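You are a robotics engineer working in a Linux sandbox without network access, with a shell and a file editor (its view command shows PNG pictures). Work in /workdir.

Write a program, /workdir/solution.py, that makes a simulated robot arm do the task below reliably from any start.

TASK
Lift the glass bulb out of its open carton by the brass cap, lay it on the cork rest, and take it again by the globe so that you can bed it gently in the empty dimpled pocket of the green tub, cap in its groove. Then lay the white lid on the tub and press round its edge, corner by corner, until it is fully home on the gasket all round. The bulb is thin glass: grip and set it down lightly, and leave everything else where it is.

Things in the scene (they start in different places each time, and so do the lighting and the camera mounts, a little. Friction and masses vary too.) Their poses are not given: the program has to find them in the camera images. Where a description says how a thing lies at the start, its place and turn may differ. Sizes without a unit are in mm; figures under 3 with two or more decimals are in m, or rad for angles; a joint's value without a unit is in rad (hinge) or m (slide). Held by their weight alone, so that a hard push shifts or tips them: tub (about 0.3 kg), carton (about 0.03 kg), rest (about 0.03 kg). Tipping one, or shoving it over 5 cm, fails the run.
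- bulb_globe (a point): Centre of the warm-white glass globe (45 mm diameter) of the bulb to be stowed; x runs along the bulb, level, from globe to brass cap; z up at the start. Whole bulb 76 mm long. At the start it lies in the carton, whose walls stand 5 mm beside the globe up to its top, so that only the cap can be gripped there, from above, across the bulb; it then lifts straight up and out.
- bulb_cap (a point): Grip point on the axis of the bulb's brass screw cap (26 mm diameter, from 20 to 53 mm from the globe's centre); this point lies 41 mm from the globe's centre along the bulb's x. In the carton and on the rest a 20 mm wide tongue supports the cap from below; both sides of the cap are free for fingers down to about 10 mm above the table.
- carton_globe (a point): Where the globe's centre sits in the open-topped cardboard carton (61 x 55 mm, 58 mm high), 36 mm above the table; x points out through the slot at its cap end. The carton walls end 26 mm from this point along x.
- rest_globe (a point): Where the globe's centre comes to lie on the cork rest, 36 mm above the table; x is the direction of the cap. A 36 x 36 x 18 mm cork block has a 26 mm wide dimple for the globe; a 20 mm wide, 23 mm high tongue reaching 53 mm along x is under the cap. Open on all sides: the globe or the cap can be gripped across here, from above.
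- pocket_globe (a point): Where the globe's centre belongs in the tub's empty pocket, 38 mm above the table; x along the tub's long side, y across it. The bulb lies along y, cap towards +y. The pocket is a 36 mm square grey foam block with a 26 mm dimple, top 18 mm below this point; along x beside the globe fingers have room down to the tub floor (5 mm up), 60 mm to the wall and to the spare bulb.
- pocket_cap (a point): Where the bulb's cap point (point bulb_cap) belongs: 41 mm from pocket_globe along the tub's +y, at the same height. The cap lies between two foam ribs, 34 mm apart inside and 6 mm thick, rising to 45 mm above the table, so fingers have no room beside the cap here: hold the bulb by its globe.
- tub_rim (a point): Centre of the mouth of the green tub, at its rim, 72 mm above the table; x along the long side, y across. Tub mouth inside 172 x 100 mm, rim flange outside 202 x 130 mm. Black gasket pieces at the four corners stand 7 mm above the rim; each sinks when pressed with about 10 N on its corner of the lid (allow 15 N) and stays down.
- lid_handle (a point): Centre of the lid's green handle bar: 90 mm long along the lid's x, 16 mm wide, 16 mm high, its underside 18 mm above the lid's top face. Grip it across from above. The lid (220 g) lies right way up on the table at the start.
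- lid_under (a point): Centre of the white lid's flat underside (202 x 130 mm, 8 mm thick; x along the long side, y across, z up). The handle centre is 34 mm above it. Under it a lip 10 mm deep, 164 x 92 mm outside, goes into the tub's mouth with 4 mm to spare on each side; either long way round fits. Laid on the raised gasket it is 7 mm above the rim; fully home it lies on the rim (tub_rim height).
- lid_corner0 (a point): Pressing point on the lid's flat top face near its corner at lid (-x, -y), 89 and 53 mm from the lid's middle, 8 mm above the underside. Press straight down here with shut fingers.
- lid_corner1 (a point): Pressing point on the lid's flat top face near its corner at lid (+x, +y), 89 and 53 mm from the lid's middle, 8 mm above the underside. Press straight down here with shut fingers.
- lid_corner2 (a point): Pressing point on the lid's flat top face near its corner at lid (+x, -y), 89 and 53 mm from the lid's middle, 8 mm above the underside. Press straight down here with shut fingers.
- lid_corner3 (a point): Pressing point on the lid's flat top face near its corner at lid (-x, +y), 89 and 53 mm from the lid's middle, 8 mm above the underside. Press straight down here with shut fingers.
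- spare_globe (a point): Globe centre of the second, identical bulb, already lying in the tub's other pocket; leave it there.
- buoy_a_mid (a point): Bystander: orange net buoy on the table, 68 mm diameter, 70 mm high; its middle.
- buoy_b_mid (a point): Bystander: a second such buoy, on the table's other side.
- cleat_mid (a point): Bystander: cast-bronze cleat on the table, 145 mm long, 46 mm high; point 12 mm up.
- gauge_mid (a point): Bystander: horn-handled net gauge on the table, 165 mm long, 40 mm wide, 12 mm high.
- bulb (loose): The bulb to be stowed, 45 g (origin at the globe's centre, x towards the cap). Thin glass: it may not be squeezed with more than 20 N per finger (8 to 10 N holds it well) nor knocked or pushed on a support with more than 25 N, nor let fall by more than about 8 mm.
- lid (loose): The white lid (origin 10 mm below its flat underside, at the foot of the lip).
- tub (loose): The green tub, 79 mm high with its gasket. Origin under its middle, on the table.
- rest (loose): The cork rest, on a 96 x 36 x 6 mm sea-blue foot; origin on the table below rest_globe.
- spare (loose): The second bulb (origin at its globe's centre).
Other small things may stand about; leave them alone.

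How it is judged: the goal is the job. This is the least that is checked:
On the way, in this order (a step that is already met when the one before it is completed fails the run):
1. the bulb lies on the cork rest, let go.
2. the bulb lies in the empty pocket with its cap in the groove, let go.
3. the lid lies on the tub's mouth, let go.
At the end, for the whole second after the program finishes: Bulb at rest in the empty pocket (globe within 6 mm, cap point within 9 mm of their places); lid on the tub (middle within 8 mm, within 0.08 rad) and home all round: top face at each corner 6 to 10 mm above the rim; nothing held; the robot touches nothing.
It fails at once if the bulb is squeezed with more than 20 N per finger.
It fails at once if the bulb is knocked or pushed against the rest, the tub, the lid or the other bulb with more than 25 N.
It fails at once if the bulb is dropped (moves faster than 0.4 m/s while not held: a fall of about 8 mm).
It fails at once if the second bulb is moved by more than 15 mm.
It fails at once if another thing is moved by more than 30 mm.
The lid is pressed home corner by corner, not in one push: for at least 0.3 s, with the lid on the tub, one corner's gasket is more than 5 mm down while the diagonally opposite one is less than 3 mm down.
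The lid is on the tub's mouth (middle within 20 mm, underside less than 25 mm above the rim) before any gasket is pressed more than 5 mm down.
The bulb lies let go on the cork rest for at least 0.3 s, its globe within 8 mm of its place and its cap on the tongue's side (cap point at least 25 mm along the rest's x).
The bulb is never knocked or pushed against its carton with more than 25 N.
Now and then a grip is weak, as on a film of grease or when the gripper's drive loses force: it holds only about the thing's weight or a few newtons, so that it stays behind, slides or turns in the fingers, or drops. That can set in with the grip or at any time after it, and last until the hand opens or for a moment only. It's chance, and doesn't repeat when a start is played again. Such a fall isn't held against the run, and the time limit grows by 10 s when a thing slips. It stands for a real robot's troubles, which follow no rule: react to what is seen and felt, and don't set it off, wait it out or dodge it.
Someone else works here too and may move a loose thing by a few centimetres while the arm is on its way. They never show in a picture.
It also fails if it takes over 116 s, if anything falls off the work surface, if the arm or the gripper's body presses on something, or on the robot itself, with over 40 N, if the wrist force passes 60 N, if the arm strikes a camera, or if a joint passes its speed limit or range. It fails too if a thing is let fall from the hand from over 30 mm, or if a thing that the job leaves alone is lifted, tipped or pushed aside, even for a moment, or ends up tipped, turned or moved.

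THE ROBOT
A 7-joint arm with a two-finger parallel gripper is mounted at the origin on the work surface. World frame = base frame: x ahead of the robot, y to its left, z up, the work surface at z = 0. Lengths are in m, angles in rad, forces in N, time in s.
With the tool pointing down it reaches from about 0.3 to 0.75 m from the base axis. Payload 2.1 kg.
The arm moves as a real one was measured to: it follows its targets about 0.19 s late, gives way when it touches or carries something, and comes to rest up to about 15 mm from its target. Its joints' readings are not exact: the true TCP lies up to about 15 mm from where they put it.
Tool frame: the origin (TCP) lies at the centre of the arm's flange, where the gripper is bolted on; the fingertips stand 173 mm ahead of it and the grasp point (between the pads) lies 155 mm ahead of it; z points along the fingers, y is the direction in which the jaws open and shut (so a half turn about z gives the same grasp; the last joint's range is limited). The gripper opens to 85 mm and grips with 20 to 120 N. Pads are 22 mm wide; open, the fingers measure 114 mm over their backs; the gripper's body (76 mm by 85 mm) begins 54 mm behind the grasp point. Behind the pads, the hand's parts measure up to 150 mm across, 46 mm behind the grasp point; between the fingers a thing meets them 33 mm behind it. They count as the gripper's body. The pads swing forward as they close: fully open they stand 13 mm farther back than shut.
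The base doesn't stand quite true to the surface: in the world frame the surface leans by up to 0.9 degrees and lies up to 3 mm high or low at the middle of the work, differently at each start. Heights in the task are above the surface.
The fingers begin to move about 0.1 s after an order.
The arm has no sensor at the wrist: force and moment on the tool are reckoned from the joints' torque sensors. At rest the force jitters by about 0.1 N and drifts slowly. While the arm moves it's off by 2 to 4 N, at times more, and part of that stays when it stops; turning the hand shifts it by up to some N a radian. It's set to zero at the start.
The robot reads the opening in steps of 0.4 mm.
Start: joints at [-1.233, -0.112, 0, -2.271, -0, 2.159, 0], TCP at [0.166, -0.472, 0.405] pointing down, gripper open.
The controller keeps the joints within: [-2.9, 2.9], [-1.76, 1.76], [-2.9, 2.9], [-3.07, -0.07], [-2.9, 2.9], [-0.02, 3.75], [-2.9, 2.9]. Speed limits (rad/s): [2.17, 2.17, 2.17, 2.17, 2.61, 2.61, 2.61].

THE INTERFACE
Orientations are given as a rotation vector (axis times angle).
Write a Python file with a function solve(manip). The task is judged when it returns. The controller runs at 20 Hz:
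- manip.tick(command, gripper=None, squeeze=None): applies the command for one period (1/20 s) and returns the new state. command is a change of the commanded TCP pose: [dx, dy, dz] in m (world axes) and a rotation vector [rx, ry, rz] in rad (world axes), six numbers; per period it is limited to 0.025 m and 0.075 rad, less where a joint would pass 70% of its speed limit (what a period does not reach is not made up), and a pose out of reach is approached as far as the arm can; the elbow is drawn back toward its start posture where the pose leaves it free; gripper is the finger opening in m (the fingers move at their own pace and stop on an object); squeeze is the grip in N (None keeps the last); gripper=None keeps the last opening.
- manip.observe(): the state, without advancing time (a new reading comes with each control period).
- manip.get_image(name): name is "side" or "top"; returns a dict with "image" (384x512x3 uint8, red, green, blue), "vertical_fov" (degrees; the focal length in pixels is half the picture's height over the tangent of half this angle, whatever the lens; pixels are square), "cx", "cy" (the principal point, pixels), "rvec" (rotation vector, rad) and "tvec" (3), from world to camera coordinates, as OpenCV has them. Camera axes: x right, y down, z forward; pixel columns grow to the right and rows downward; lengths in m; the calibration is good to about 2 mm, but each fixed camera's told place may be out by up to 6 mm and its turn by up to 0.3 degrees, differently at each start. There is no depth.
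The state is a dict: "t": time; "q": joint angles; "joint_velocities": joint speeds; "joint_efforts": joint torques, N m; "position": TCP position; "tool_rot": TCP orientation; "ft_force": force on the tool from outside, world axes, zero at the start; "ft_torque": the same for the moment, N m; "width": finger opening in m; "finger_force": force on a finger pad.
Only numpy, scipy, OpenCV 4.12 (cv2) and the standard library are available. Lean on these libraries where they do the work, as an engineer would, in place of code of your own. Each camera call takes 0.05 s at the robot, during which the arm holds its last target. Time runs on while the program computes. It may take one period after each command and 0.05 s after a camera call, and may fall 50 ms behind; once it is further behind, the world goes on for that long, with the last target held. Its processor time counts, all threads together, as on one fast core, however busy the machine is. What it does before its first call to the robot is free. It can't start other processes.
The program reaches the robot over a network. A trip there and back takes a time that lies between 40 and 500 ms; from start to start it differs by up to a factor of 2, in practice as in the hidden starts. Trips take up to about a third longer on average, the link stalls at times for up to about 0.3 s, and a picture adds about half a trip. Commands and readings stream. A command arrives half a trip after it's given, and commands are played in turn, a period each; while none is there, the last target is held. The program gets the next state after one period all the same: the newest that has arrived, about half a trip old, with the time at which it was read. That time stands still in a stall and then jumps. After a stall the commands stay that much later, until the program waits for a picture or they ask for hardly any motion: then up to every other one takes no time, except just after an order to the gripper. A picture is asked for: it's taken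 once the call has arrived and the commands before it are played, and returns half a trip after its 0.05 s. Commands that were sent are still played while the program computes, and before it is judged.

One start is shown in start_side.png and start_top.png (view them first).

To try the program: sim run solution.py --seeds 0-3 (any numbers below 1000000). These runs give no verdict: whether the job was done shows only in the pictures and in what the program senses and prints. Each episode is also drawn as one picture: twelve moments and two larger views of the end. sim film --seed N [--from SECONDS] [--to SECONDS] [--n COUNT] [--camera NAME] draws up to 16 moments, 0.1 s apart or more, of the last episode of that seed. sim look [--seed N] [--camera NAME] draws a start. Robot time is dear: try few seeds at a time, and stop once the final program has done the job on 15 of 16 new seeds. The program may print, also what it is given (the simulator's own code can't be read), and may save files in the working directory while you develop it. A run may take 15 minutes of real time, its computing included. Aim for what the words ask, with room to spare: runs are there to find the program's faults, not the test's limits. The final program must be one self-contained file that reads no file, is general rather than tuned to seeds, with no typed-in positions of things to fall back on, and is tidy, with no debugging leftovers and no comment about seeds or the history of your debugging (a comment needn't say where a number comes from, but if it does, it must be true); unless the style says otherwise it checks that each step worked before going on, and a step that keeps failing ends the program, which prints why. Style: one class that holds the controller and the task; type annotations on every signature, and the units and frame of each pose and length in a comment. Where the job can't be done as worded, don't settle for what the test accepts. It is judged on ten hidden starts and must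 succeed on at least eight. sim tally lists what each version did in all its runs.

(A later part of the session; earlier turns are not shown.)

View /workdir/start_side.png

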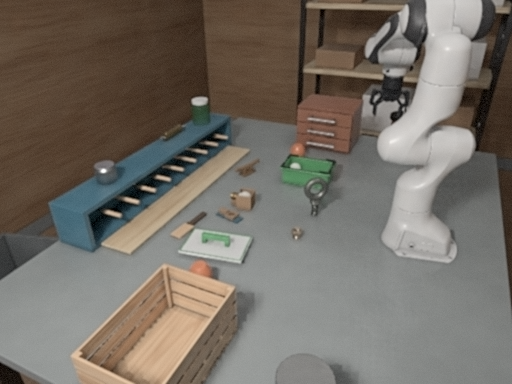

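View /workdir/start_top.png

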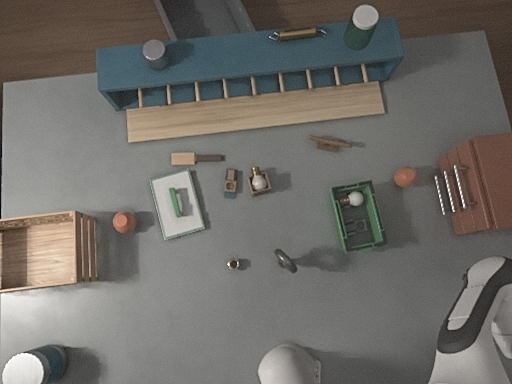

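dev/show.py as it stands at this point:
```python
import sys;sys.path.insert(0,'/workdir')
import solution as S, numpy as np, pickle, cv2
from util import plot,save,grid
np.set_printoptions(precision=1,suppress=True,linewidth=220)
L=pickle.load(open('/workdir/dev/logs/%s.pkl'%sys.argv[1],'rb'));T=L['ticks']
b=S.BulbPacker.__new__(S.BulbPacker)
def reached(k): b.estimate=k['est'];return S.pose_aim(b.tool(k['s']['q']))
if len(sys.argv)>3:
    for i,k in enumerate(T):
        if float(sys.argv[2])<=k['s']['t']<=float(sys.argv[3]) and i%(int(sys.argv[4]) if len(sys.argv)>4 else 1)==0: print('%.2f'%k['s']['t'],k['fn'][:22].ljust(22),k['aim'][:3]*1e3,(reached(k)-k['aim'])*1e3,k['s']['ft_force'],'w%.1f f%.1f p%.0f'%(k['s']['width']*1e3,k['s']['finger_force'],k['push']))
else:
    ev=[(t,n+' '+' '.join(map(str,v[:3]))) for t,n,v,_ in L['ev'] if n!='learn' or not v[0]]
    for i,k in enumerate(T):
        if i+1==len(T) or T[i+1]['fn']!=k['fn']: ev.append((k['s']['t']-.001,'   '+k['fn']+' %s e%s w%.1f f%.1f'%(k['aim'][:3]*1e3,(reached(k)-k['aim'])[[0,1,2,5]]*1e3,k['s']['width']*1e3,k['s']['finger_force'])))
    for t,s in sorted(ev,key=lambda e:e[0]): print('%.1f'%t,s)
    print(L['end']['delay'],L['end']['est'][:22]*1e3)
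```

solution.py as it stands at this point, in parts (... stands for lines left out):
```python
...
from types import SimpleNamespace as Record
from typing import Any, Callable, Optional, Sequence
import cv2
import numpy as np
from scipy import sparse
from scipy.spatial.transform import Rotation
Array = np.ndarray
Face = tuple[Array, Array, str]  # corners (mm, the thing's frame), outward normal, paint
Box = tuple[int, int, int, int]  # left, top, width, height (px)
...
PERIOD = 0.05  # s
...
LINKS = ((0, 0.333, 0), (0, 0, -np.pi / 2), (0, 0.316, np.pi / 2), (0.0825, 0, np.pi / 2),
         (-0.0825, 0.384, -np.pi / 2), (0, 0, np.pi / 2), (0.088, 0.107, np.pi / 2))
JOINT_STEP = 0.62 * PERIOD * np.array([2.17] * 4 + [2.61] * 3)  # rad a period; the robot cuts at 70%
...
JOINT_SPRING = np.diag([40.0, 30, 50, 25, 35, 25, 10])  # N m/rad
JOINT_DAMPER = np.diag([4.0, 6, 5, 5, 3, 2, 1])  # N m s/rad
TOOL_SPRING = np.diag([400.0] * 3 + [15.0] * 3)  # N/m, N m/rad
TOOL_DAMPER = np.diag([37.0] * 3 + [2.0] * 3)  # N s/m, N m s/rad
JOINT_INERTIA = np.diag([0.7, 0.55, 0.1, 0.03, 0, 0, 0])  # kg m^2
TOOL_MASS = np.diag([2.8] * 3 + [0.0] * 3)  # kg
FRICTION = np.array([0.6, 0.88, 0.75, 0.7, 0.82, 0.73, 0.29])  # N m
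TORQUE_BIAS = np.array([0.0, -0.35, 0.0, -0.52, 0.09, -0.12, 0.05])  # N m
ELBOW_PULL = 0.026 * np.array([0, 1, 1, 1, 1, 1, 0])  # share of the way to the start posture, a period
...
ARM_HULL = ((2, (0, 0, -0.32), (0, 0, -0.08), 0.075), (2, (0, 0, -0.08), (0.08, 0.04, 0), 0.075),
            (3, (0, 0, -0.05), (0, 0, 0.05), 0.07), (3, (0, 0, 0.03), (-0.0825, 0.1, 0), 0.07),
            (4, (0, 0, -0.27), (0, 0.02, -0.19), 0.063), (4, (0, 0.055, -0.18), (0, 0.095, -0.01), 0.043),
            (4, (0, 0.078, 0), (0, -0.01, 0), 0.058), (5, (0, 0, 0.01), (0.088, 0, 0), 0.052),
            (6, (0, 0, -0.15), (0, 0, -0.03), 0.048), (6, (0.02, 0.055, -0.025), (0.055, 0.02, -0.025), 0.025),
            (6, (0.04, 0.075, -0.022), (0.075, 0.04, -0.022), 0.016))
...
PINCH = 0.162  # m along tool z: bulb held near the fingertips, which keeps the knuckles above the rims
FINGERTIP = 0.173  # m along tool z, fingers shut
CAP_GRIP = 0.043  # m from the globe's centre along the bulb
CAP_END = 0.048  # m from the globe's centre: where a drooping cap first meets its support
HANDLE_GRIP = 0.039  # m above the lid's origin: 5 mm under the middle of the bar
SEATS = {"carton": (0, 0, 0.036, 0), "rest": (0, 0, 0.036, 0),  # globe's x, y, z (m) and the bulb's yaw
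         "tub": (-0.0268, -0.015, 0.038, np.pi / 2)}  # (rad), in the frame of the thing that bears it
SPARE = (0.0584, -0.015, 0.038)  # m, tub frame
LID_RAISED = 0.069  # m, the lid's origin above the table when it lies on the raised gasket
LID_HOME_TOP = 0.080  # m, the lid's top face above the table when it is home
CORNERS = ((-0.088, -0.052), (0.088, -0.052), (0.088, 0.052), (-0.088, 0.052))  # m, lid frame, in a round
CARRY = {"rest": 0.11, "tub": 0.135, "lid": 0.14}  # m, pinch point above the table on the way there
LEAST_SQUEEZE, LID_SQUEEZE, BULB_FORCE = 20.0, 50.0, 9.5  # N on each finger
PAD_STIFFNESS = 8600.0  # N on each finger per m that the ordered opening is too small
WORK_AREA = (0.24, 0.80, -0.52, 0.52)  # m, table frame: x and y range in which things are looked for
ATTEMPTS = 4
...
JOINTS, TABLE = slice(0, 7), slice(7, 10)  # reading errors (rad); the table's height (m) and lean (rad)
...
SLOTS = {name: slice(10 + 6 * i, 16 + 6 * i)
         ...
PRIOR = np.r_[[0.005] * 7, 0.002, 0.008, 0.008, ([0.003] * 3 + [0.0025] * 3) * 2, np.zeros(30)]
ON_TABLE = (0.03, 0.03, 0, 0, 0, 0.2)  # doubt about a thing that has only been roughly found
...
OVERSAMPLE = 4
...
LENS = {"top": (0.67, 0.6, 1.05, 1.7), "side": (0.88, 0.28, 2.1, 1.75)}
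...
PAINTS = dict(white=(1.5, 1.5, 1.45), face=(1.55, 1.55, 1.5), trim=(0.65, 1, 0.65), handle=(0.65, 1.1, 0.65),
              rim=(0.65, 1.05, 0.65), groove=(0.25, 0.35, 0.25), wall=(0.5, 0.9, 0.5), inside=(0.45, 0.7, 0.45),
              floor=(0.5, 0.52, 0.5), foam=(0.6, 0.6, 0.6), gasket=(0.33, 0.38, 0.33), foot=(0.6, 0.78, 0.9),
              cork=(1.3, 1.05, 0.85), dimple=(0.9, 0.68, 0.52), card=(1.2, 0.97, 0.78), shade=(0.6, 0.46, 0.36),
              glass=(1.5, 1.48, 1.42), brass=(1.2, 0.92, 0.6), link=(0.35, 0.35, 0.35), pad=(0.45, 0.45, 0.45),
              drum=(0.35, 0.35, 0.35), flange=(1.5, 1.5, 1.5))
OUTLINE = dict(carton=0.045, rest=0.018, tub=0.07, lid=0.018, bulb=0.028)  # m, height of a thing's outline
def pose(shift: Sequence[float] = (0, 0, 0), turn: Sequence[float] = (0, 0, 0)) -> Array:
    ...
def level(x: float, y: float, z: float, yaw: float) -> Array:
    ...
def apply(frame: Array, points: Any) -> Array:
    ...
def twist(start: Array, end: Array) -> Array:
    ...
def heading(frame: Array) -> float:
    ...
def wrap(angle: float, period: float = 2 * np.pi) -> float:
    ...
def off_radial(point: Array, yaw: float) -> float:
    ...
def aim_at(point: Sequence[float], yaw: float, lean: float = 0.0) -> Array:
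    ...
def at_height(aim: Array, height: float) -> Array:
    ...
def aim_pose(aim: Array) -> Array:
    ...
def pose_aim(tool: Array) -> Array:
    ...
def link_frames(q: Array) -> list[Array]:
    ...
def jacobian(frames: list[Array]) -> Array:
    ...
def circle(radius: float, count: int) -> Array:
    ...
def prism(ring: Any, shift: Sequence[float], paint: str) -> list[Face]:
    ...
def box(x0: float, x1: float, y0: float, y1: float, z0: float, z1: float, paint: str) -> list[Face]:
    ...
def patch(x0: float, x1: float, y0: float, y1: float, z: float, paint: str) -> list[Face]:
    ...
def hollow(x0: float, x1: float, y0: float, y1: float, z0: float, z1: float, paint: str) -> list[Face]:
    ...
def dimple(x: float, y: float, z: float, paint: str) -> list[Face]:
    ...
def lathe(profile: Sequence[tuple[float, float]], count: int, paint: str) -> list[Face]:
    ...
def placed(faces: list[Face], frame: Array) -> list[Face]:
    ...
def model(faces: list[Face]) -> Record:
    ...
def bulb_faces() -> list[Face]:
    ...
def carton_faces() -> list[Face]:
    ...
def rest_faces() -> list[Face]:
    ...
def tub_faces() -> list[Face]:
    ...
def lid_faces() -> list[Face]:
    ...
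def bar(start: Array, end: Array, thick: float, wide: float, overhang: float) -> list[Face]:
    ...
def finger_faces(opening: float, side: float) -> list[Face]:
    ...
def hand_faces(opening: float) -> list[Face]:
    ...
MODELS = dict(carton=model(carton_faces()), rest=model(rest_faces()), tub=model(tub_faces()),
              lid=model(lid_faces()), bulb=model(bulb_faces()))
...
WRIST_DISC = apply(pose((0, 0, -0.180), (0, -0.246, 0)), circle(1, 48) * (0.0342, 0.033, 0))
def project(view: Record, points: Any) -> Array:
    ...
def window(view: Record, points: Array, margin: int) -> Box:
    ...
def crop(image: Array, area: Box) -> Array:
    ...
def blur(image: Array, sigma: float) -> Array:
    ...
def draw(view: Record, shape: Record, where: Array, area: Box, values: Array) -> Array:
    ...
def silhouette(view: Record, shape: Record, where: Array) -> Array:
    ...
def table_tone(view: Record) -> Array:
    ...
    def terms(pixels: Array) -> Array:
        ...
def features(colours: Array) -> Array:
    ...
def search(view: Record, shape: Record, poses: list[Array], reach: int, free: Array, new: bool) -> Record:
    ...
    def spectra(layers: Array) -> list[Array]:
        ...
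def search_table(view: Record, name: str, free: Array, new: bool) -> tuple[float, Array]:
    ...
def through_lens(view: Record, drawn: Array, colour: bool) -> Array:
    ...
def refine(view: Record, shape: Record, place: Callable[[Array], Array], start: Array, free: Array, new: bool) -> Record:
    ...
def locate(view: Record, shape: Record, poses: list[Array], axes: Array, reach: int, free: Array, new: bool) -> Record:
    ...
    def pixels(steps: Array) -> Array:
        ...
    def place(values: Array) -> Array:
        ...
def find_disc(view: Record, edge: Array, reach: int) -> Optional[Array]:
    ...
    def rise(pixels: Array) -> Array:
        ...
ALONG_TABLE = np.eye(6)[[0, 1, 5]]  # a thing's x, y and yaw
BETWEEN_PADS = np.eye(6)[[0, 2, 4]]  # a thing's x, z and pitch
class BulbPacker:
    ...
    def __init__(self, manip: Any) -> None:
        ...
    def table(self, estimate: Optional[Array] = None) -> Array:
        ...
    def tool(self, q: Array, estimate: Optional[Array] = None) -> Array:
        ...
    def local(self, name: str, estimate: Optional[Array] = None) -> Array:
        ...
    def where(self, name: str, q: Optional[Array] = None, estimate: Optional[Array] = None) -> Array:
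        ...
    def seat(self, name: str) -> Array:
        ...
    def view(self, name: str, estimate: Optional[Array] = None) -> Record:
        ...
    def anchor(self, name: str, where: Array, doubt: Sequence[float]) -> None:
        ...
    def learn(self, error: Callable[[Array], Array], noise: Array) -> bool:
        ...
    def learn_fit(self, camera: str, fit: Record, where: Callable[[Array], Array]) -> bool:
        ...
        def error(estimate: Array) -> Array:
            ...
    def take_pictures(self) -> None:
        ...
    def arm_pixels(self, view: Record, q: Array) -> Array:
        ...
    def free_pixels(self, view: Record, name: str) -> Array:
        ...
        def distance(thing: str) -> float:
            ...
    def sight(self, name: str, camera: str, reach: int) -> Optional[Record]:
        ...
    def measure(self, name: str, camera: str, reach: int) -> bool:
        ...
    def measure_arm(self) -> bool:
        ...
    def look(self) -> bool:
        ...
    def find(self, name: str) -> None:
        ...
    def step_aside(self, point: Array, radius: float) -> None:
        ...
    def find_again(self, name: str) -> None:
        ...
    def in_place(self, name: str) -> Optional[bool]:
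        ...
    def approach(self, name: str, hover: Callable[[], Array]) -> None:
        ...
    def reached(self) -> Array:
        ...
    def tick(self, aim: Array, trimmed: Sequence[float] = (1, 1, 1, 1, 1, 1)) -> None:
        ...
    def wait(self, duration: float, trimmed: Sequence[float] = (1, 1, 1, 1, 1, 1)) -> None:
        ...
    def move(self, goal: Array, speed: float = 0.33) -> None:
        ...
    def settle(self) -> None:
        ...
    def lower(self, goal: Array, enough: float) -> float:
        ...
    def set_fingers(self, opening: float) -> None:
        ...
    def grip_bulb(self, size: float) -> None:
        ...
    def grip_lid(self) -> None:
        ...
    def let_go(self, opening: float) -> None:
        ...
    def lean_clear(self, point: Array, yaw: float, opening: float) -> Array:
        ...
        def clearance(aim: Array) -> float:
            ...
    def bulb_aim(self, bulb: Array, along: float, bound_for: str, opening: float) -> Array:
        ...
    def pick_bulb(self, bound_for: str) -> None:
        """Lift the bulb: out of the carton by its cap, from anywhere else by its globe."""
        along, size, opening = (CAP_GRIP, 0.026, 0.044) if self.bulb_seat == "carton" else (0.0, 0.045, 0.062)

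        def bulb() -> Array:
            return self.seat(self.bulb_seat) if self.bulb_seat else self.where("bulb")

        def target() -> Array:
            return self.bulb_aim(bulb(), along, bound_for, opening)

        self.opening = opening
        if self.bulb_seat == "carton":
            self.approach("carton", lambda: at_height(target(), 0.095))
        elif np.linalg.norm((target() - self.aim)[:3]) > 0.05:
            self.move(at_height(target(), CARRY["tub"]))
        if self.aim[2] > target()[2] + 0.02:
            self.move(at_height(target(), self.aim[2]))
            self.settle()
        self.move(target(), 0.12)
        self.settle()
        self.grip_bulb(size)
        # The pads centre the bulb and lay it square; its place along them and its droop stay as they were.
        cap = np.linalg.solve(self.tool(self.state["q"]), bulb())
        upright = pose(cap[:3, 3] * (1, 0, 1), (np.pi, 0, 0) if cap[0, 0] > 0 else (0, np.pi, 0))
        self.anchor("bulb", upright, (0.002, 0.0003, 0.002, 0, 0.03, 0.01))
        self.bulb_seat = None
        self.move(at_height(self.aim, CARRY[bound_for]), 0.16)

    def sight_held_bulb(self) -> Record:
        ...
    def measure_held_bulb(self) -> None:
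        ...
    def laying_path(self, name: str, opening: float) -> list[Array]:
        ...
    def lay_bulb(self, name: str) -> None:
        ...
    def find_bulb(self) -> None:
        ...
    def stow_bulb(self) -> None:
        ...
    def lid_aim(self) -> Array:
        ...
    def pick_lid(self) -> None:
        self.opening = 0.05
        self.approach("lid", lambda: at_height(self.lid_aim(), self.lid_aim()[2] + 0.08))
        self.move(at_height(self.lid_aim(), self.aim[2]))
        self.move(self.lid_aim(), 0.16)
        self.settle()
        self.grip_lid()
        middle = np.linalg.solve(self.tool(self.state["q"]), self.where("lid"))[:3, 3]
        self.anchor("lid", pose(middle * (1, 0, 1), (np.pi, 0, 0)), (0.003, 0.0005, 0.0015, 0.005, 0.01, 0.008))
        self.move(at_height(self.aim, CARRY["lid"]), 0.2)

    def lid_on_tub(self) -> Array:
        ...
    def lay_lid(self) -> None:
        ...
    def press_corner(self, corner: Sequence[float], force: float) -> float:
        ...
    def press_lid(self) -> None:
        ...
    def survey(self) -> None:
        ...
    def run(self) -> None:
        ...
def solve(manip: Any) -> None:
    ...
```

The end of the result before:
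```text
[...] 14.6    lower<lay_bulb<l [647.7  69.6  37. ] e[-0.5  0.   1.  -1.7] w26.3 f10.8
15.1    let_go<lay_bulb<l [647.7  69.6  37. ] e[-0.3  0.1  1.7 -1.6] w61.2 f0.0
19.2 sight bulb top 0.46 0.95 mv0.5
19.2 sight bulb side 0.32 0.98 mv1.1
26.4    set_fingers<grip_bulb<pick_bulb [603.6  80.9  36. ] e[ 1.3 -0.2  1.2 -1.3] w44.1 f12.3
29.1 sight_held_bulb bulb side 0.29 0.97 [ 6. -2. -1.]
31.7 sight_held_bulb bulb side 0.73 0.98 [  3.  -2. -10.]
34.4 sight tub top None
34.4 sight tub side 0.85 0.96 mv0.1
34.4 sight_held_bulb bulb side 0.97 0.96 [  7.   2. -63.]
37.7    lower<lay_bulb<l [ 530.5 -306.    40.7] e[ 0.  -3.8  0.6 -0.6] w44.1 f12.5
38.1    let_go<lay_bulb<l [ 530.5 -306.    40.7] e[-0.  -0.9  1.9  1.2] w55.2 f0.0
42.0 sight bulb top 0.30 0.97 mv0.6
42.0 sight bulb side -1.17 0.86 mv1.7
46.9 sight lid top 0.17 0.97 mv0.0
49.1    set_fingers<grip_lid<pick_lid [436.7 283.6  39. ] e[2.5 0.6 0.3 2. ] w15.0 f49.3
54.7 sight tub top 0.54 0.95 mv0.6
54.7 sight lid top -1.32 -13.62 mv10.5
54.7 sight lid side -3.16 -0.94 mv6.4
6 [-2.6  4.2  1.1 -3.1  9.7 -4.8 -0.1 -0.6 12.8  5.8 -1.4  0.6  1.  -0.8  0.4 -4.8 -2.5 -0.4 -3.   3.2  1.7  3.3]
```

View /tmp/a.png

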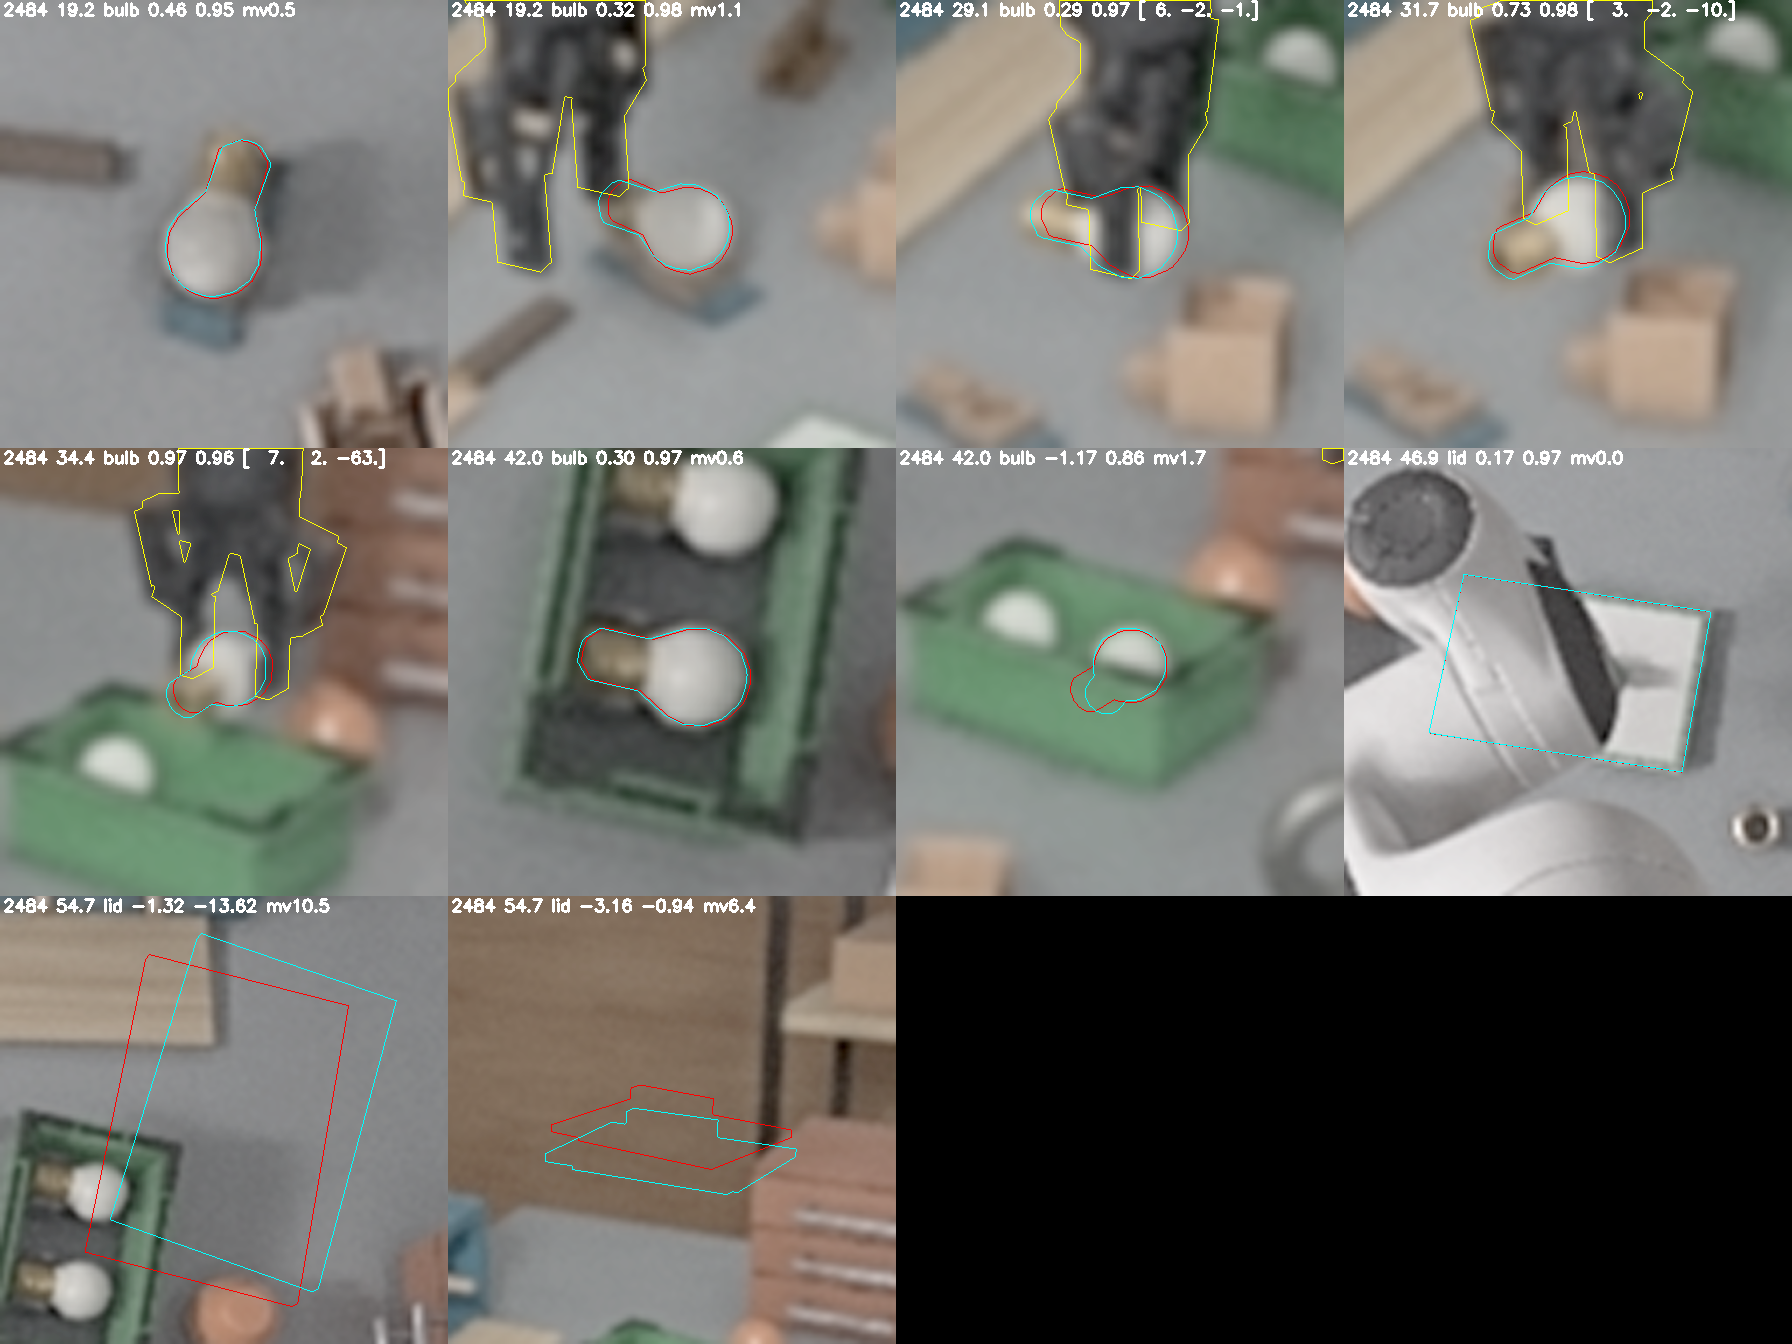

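```bash
cd /workdir; python3 - <<'E'
s=open('solution.py').read()
s=s.replace('''        self.grip_bulb(size)
        # The pads centre the bulb and lay it square; its place along them and its droop stay as they were.
        cap = np.linalg.solve(self.tool(self.state["q"]), bulb())
''','''        lying = bulb()
        self.grip_bulb(size)
        # The pads centre the bulb and lay it square; its place along them and its droop stay as they were.
        cap = np.linalg.solve(self.tool(self.state["q"]), lying)
''')
s=s.replace('''        self.grip_lid()
        middle = np.linalg.solve(self.tool(self.state["q"]), self.where("lid"))[:3, 3]''','''        lying = self.where("lid")
        self.grip_lid()
        middle = np.linalg.solve(self.tool(self.state["q"]), lying)[:3, 3]''')
open('solution.py','w').write(s)
E
cat solution.py dev/hooks.py > dev/probe4.py; cat >> dev/probe4.py <<'E'
def run(s):
    s.survey(); _L['touch']=[]
    def at(b,r,z,y,l,o):
        s.opening=o; s.move(aim_at((r*np.cos(b),r*np.sin(b),z),b+y,0)+(0,0,0,l*np.cos(y),-l*np.sin(y),0)); s.wait(.2); s.look()
    def touch(name,p,y=0):
        s.opening=0.
        def tg(): return aim_at(apply(s.where(name),p)+(0,0,FINGERTIP-PINCH),y)
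        s.approach(name,lambda:at_height(tg(),.14)); g=tg(); s.move(at_height(g,g[2]+.011),.16); s.settle()
        for h in np.arange(.011,-.014,-.0004):
            s.tick(at_height(g,g[2]+h),(1,1,0,0,0,0))
            if s.state['finger_force']>.3: break
        _L['touch'].append((name,p,s.state['q'],s.state['finger_force'])); print(name,'touch %.1f f%.1f'%(1e3*(s.reached()[2]-g[2]),s.state['finger_force']))
        s.move(at_height(g,.14),.2)
    at(-.35,.55,.16,0,-.7,.044); at(0,.55,.16,0,-.7,0.); at(.3,.55,.16,0,-.65,.06); at(.3,.55,.14,0,0,.044);at(.1,.55,.14,1.4,0,.044)
    for n in sorted(('lid','rest','tub'),key=lambda n:-s.where(n)[1,3]):
        touch(n,dict(lid=(.07,0,.018),rest=(.037,0,.023),tub=(.0,.057,.072))[n],heading(s.where(n)) if n=='tub' else 0)
    s.move(at_height(s.aim,.16)); s.pick_lid(); s.look()
    for c in('top','side'): s.sight('lid',c,4)
    t=s.where('tub'); s.move(at_height(s.lid_on_tub(),.14)); s.look()
    for c in('top','side'): s.sight('lid',c,4)
BulbPacker.run=run
E
sim run dev/probe4.py --seeds 0,5,6,9 || true
```

```text
seed 0: ran (46.76 s, 1.57 s of it while the program computed)
  peaks (forces smoothed over 0.04 s; joint_speed as a share of its limit): {'wrist_N': 3.76, 'joint_speed': 0.56}
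  printed:
    lid touch 0.8 f2.3
    rest touch 3.3 f1.0
    tub touch 3.5 f1.5
    log 2484
seed 5: ran (36.58 s, 1.92 s of it while the program computed)
  peaks (forces smoothed over 0.04 s; joint_speed as a share of its limit): {'wrist_N': 3.27, 'joint_speed': 0.56}
  printed:
    tub touch 3.4 f1.4
    26.7 s: the rest is not where it was
    31.7 s: the rest is not where it was
    f n=='tub' else 0)
        ~~~~~^^^^^^^^^^^^^^^^^^^^^^^^^^^^^^^^^^^^^^^^^^^^^^^^^^^^^^^^^^^^^^^^^^^^^^^^^^^^^^^^^^^^^^^^^^^^^^^^^^^^^^^^^^
      File "/workdir/dev/probe4.py", line 1183, in touch
        s.approach(name,lambda:at_height(tg(),.14)); g=tg(); s.move(at_height(g,g[2]+.011),.16); s.settle()
        ~~~~~~~~~~^^^^^^^^^^^^^^^^^^^^^^^^^^^^^^^^^
      File "/workdir/dev/probe4.py", line 797, in approach
        self.find_again(name)
        ~~~~~~~~~~~~~~~^^^^^^
      File "/workdir/dev/probe4.py", line 777, in find_again
        self.find(name)
        ~~~~~~~~~^^^^^^
      File "/workdir/dev/probe4.py", line 754, in find
        raise RuntimeError(f"the {name} is nowhere to be seen")
    RuntimeError: the rest is nowhere to be seen
    
    log 6707
seed 6: ran (42.6 s, 1.11 s of it while the program computed)
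  peaks (forces smoothed over 0.04 s; joint_speed as a share of its limit): {'wrist_N': 4.36, 'joint_speed': 0.55}
  printed:
    lid touch 2.2 f0.6
    rest touch 3.9 f1.7
    tub touch 4.8 f2.2
    File "/workdir/dev/probe4.py", line 1192, in run
        s.move(at_height(s.aim,.16)); s.pick_lid(); s.look()
                                      ~~~~~~~~~~^^
      File "/workdir/dev/probe4.py", line 1080, in pick_lid
        self.move(at_height(self.aim, CARRY["lid"]), 0.2)
        ~~~~~~~~~^^^^^^^^^^^^^^^^^^^^^^^^^^^^^^^^^^^^^^^^
      File "/workdir/dev/probe4.py", line 862, in move
        self.tick(np.r_[radius * np.cos(bearing), radius * np.sin(bearing), others])
        ~~~~~~~~~^^^^^^^^^^^^^^^^^^^^^^^^^^^^^^^^^^^^^^^^^^^^^^^^^^^^^^^^^^^^^^^^^^^
      File "/workdir/dev/probe4.py", line 841, in tick
        raise RuntimeError(f"the {self.held} slipped out of the fingers")
    RuntimeError: the lid slipped out of the fingers
    
    log 8550
seed 9: ran (46.74 s, 1.86 s of it while the program computed)
  peaks (forces smoothed over 0.04 s; joint_speed as a share of its limit): {'wrist_N': 3.73, 'joint_speed': 0.53}; upsets: ['rest was moved 22 mm at 6.9 s']
  printed:
    tub touch 5.2 f2.9
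    22.8 s: the rest is not where it was
    rest touch 4.6 f0.4
    lid touch 3.7 f0.6
    log 1508
seed 0 drawn, picture: /workdir/pics/film_29_0.png
seed 5 drawn, picture: /workdir/pics/film_29_5.png
seed 6 drawn, picture: /workdir/pics/film_29_6.png
seed 9 drawn, picture: /workdir/pics/film_29_9.png
4 run
```

```bash
cd /workdir/dev; python3 show.py 8550 39 43 2 | cut -c1-150; python3 show.py 6707 | grep sight; python3 pic.py 6707,1508,2484 rest,lid 22 200
```

View /tmp/a.png

View /workdir/pics/film_29_5.png

```text
39.07 move<pick_lid<run      [531.3 250.1  39.6] [-0.7 -1.2 28.   0.3 -1.2 -1.1] [-7.8 -0.   1.4] w49.8 f0.0 p0
39.16 move<pick_lid<run      [531.3 250.1  39. ] [-1.  -1.2 14.4  0.9 -0.1 -1.3] [-7.4 -0.9  1.2] w49.8 f0.0 p0
39.26 settle<pick_lid<run    [531.3 250.1  39. ] [-1.5 -1.4  3.4  0.6  0.9 -1.4] [-8.1 -0.9  0.4] w49.8 f0.0 p0
39.36 settle<pick_lid<run    [531.3 250.1  39. ] [-1.7 -1.2 -1.5  0.3  2.4 -1.3] [-7.9 -1.1  0.2] w49.8 f0.0 p0
39.47 settle<pick_lid<run    [531.3 250.1  39. ] [-0.6 -0.7 -1.3  1.2  1.2 -1.4] [-8.6 -1.   1.2] w49.8 f0.0 p0
39.57 set_fingers<grip_lid<p [531.3 250.1  39. ] [ 0.8 -0.1 -0.3  2.5 -1.3 -1.5] [-9.  -1.5  0.5] w49.8 f0.0 p0
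39.67 set_fingers<grip_lid<p [531.3 250.1  39. ] [ 1.5  0.2  0.3  3.2 -2.6 -1.5] [-9.6 -2.2  0.3] w49.8 f0.0 p0
39.77 set_fingers<grip_lid<p [531.3 250.1  39. ] [ 1.7  0.4  0.4  3.4 -2.9 -1.3] [-9.6 -2.1  0.2] w49.8 f0.0 p0
39.87 set_fingers<grip_lid<p [531.3 250.1  39. ] [ 1.6  0.5  0.4  3.3 -3.  -0.9] [-9.3 -2.3  0.1] w43.1 f0.0 p0
39.97 set_fingers<grip_lid<p [531.3 250.1  39. ] [ 1.5  0.6  0.3  2.6 -3.2 -0.6] [-9.2 -2.   0.2] w28.1 f0.0 p0
40.07 set_fingers<grip_lid<p [531.3 250.1  39. ] [ 1.9  0.5  0.6  2.5 -3.9 -1.4] [-9.6 -2.4 -0.2] w15.0 f48.6 p0
40.17 set_fingers<grip_lid<p [531.3 250.1  39. ] [ 2.1  0.6  0.6  2.4 -4.3 -1.7] [-8.7 -1.8  0. ] w15.0 f49.3 p0
40.27 move<pick_lid<run      [531.3 250.1  39.8] [ 2.1  0.6 -0.2  1.8 -4.5 -1.5] [-9.  -1.7  1.5] w15.0 f49.3 p0
40.37 move<pick_lid<run      [531.3 250.1  44.9] [ 2.   0.7 -5.4  1.6 -4.5 -1.7] [-9.1 -1.4  0. ] w16.0 f5.0 p0
40.47 move<pick_lid<run      [531.3 250.1  56.7] [  1.9   0.8 -17.3   1.6  -4.3  -1.7] [-9.1 -1.7  1.1] w16.0 f4.5 p0
40.57 move<pick_lid<run      [531.3 250.1  74.4] [  1.9   0.8 -34.7   1.7  -4.2  -1.8] [-8.9 -1.3 -0.2] w16.0 f4.4 p0
40.67 move<pick_lid<run      [531.3 250.1  94.5] [  1.2   0.7 -51.7   0.7  -1.3  -1.7] [-8.4 -0.8 -1.6] w16.0 f3.8 p0
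40.75 move<pick_lid<run      [531.3 250.1 114. ] [  0.7   0.7 -63.4  -0.4   0.9  -1.7] [-7.9 -1.5 -3.1] w16.0 f2.9 p0
40.87 move<pick_lid<run      [531.3 250.1 129.1] [  0.4   0.4 -59.3  -1.1   2.3  -2. ] [-7.9 -0.1 -3.4] w12.5 f0.0 p0
40.97 move<pick_lid<run      [531.3 250.1 137.4] [  0.5   0.2 -46.   -1.7   2.4  -2.2] [-7.4 -1.4 -1.7] w0.4 f0.0 p0
0.7 sight tub top 0.75 0.87 mv2.7
0.7 sight lid top 0.76 0.90 mv0.9
0.7 sight carton top 0.57 0.90 mv0.7
0.7 sight rest top 0.41 0.88 mv0.5
0.7 sight tub side 0.77 0.90 mv1.0
0.7 sight lid side 0.74 0.97 mv1.1
0.7 sight carton side 0.48 0.97 mv0.5
0.7 sight rest side 0.31 0.89 mv2.0
20.2 sight tub top 0.35 0.82 mv0.5
26.7 sight rest top None
26.7 sight rest side 0.32 0.90 mv1.2
29.2 sight rest top 0.27 0.59 mv1.0
29.2 sight rest side -0.43 0.44 mv4.5
31.7 sight rest top -0.00 0.98 mv10.3
```

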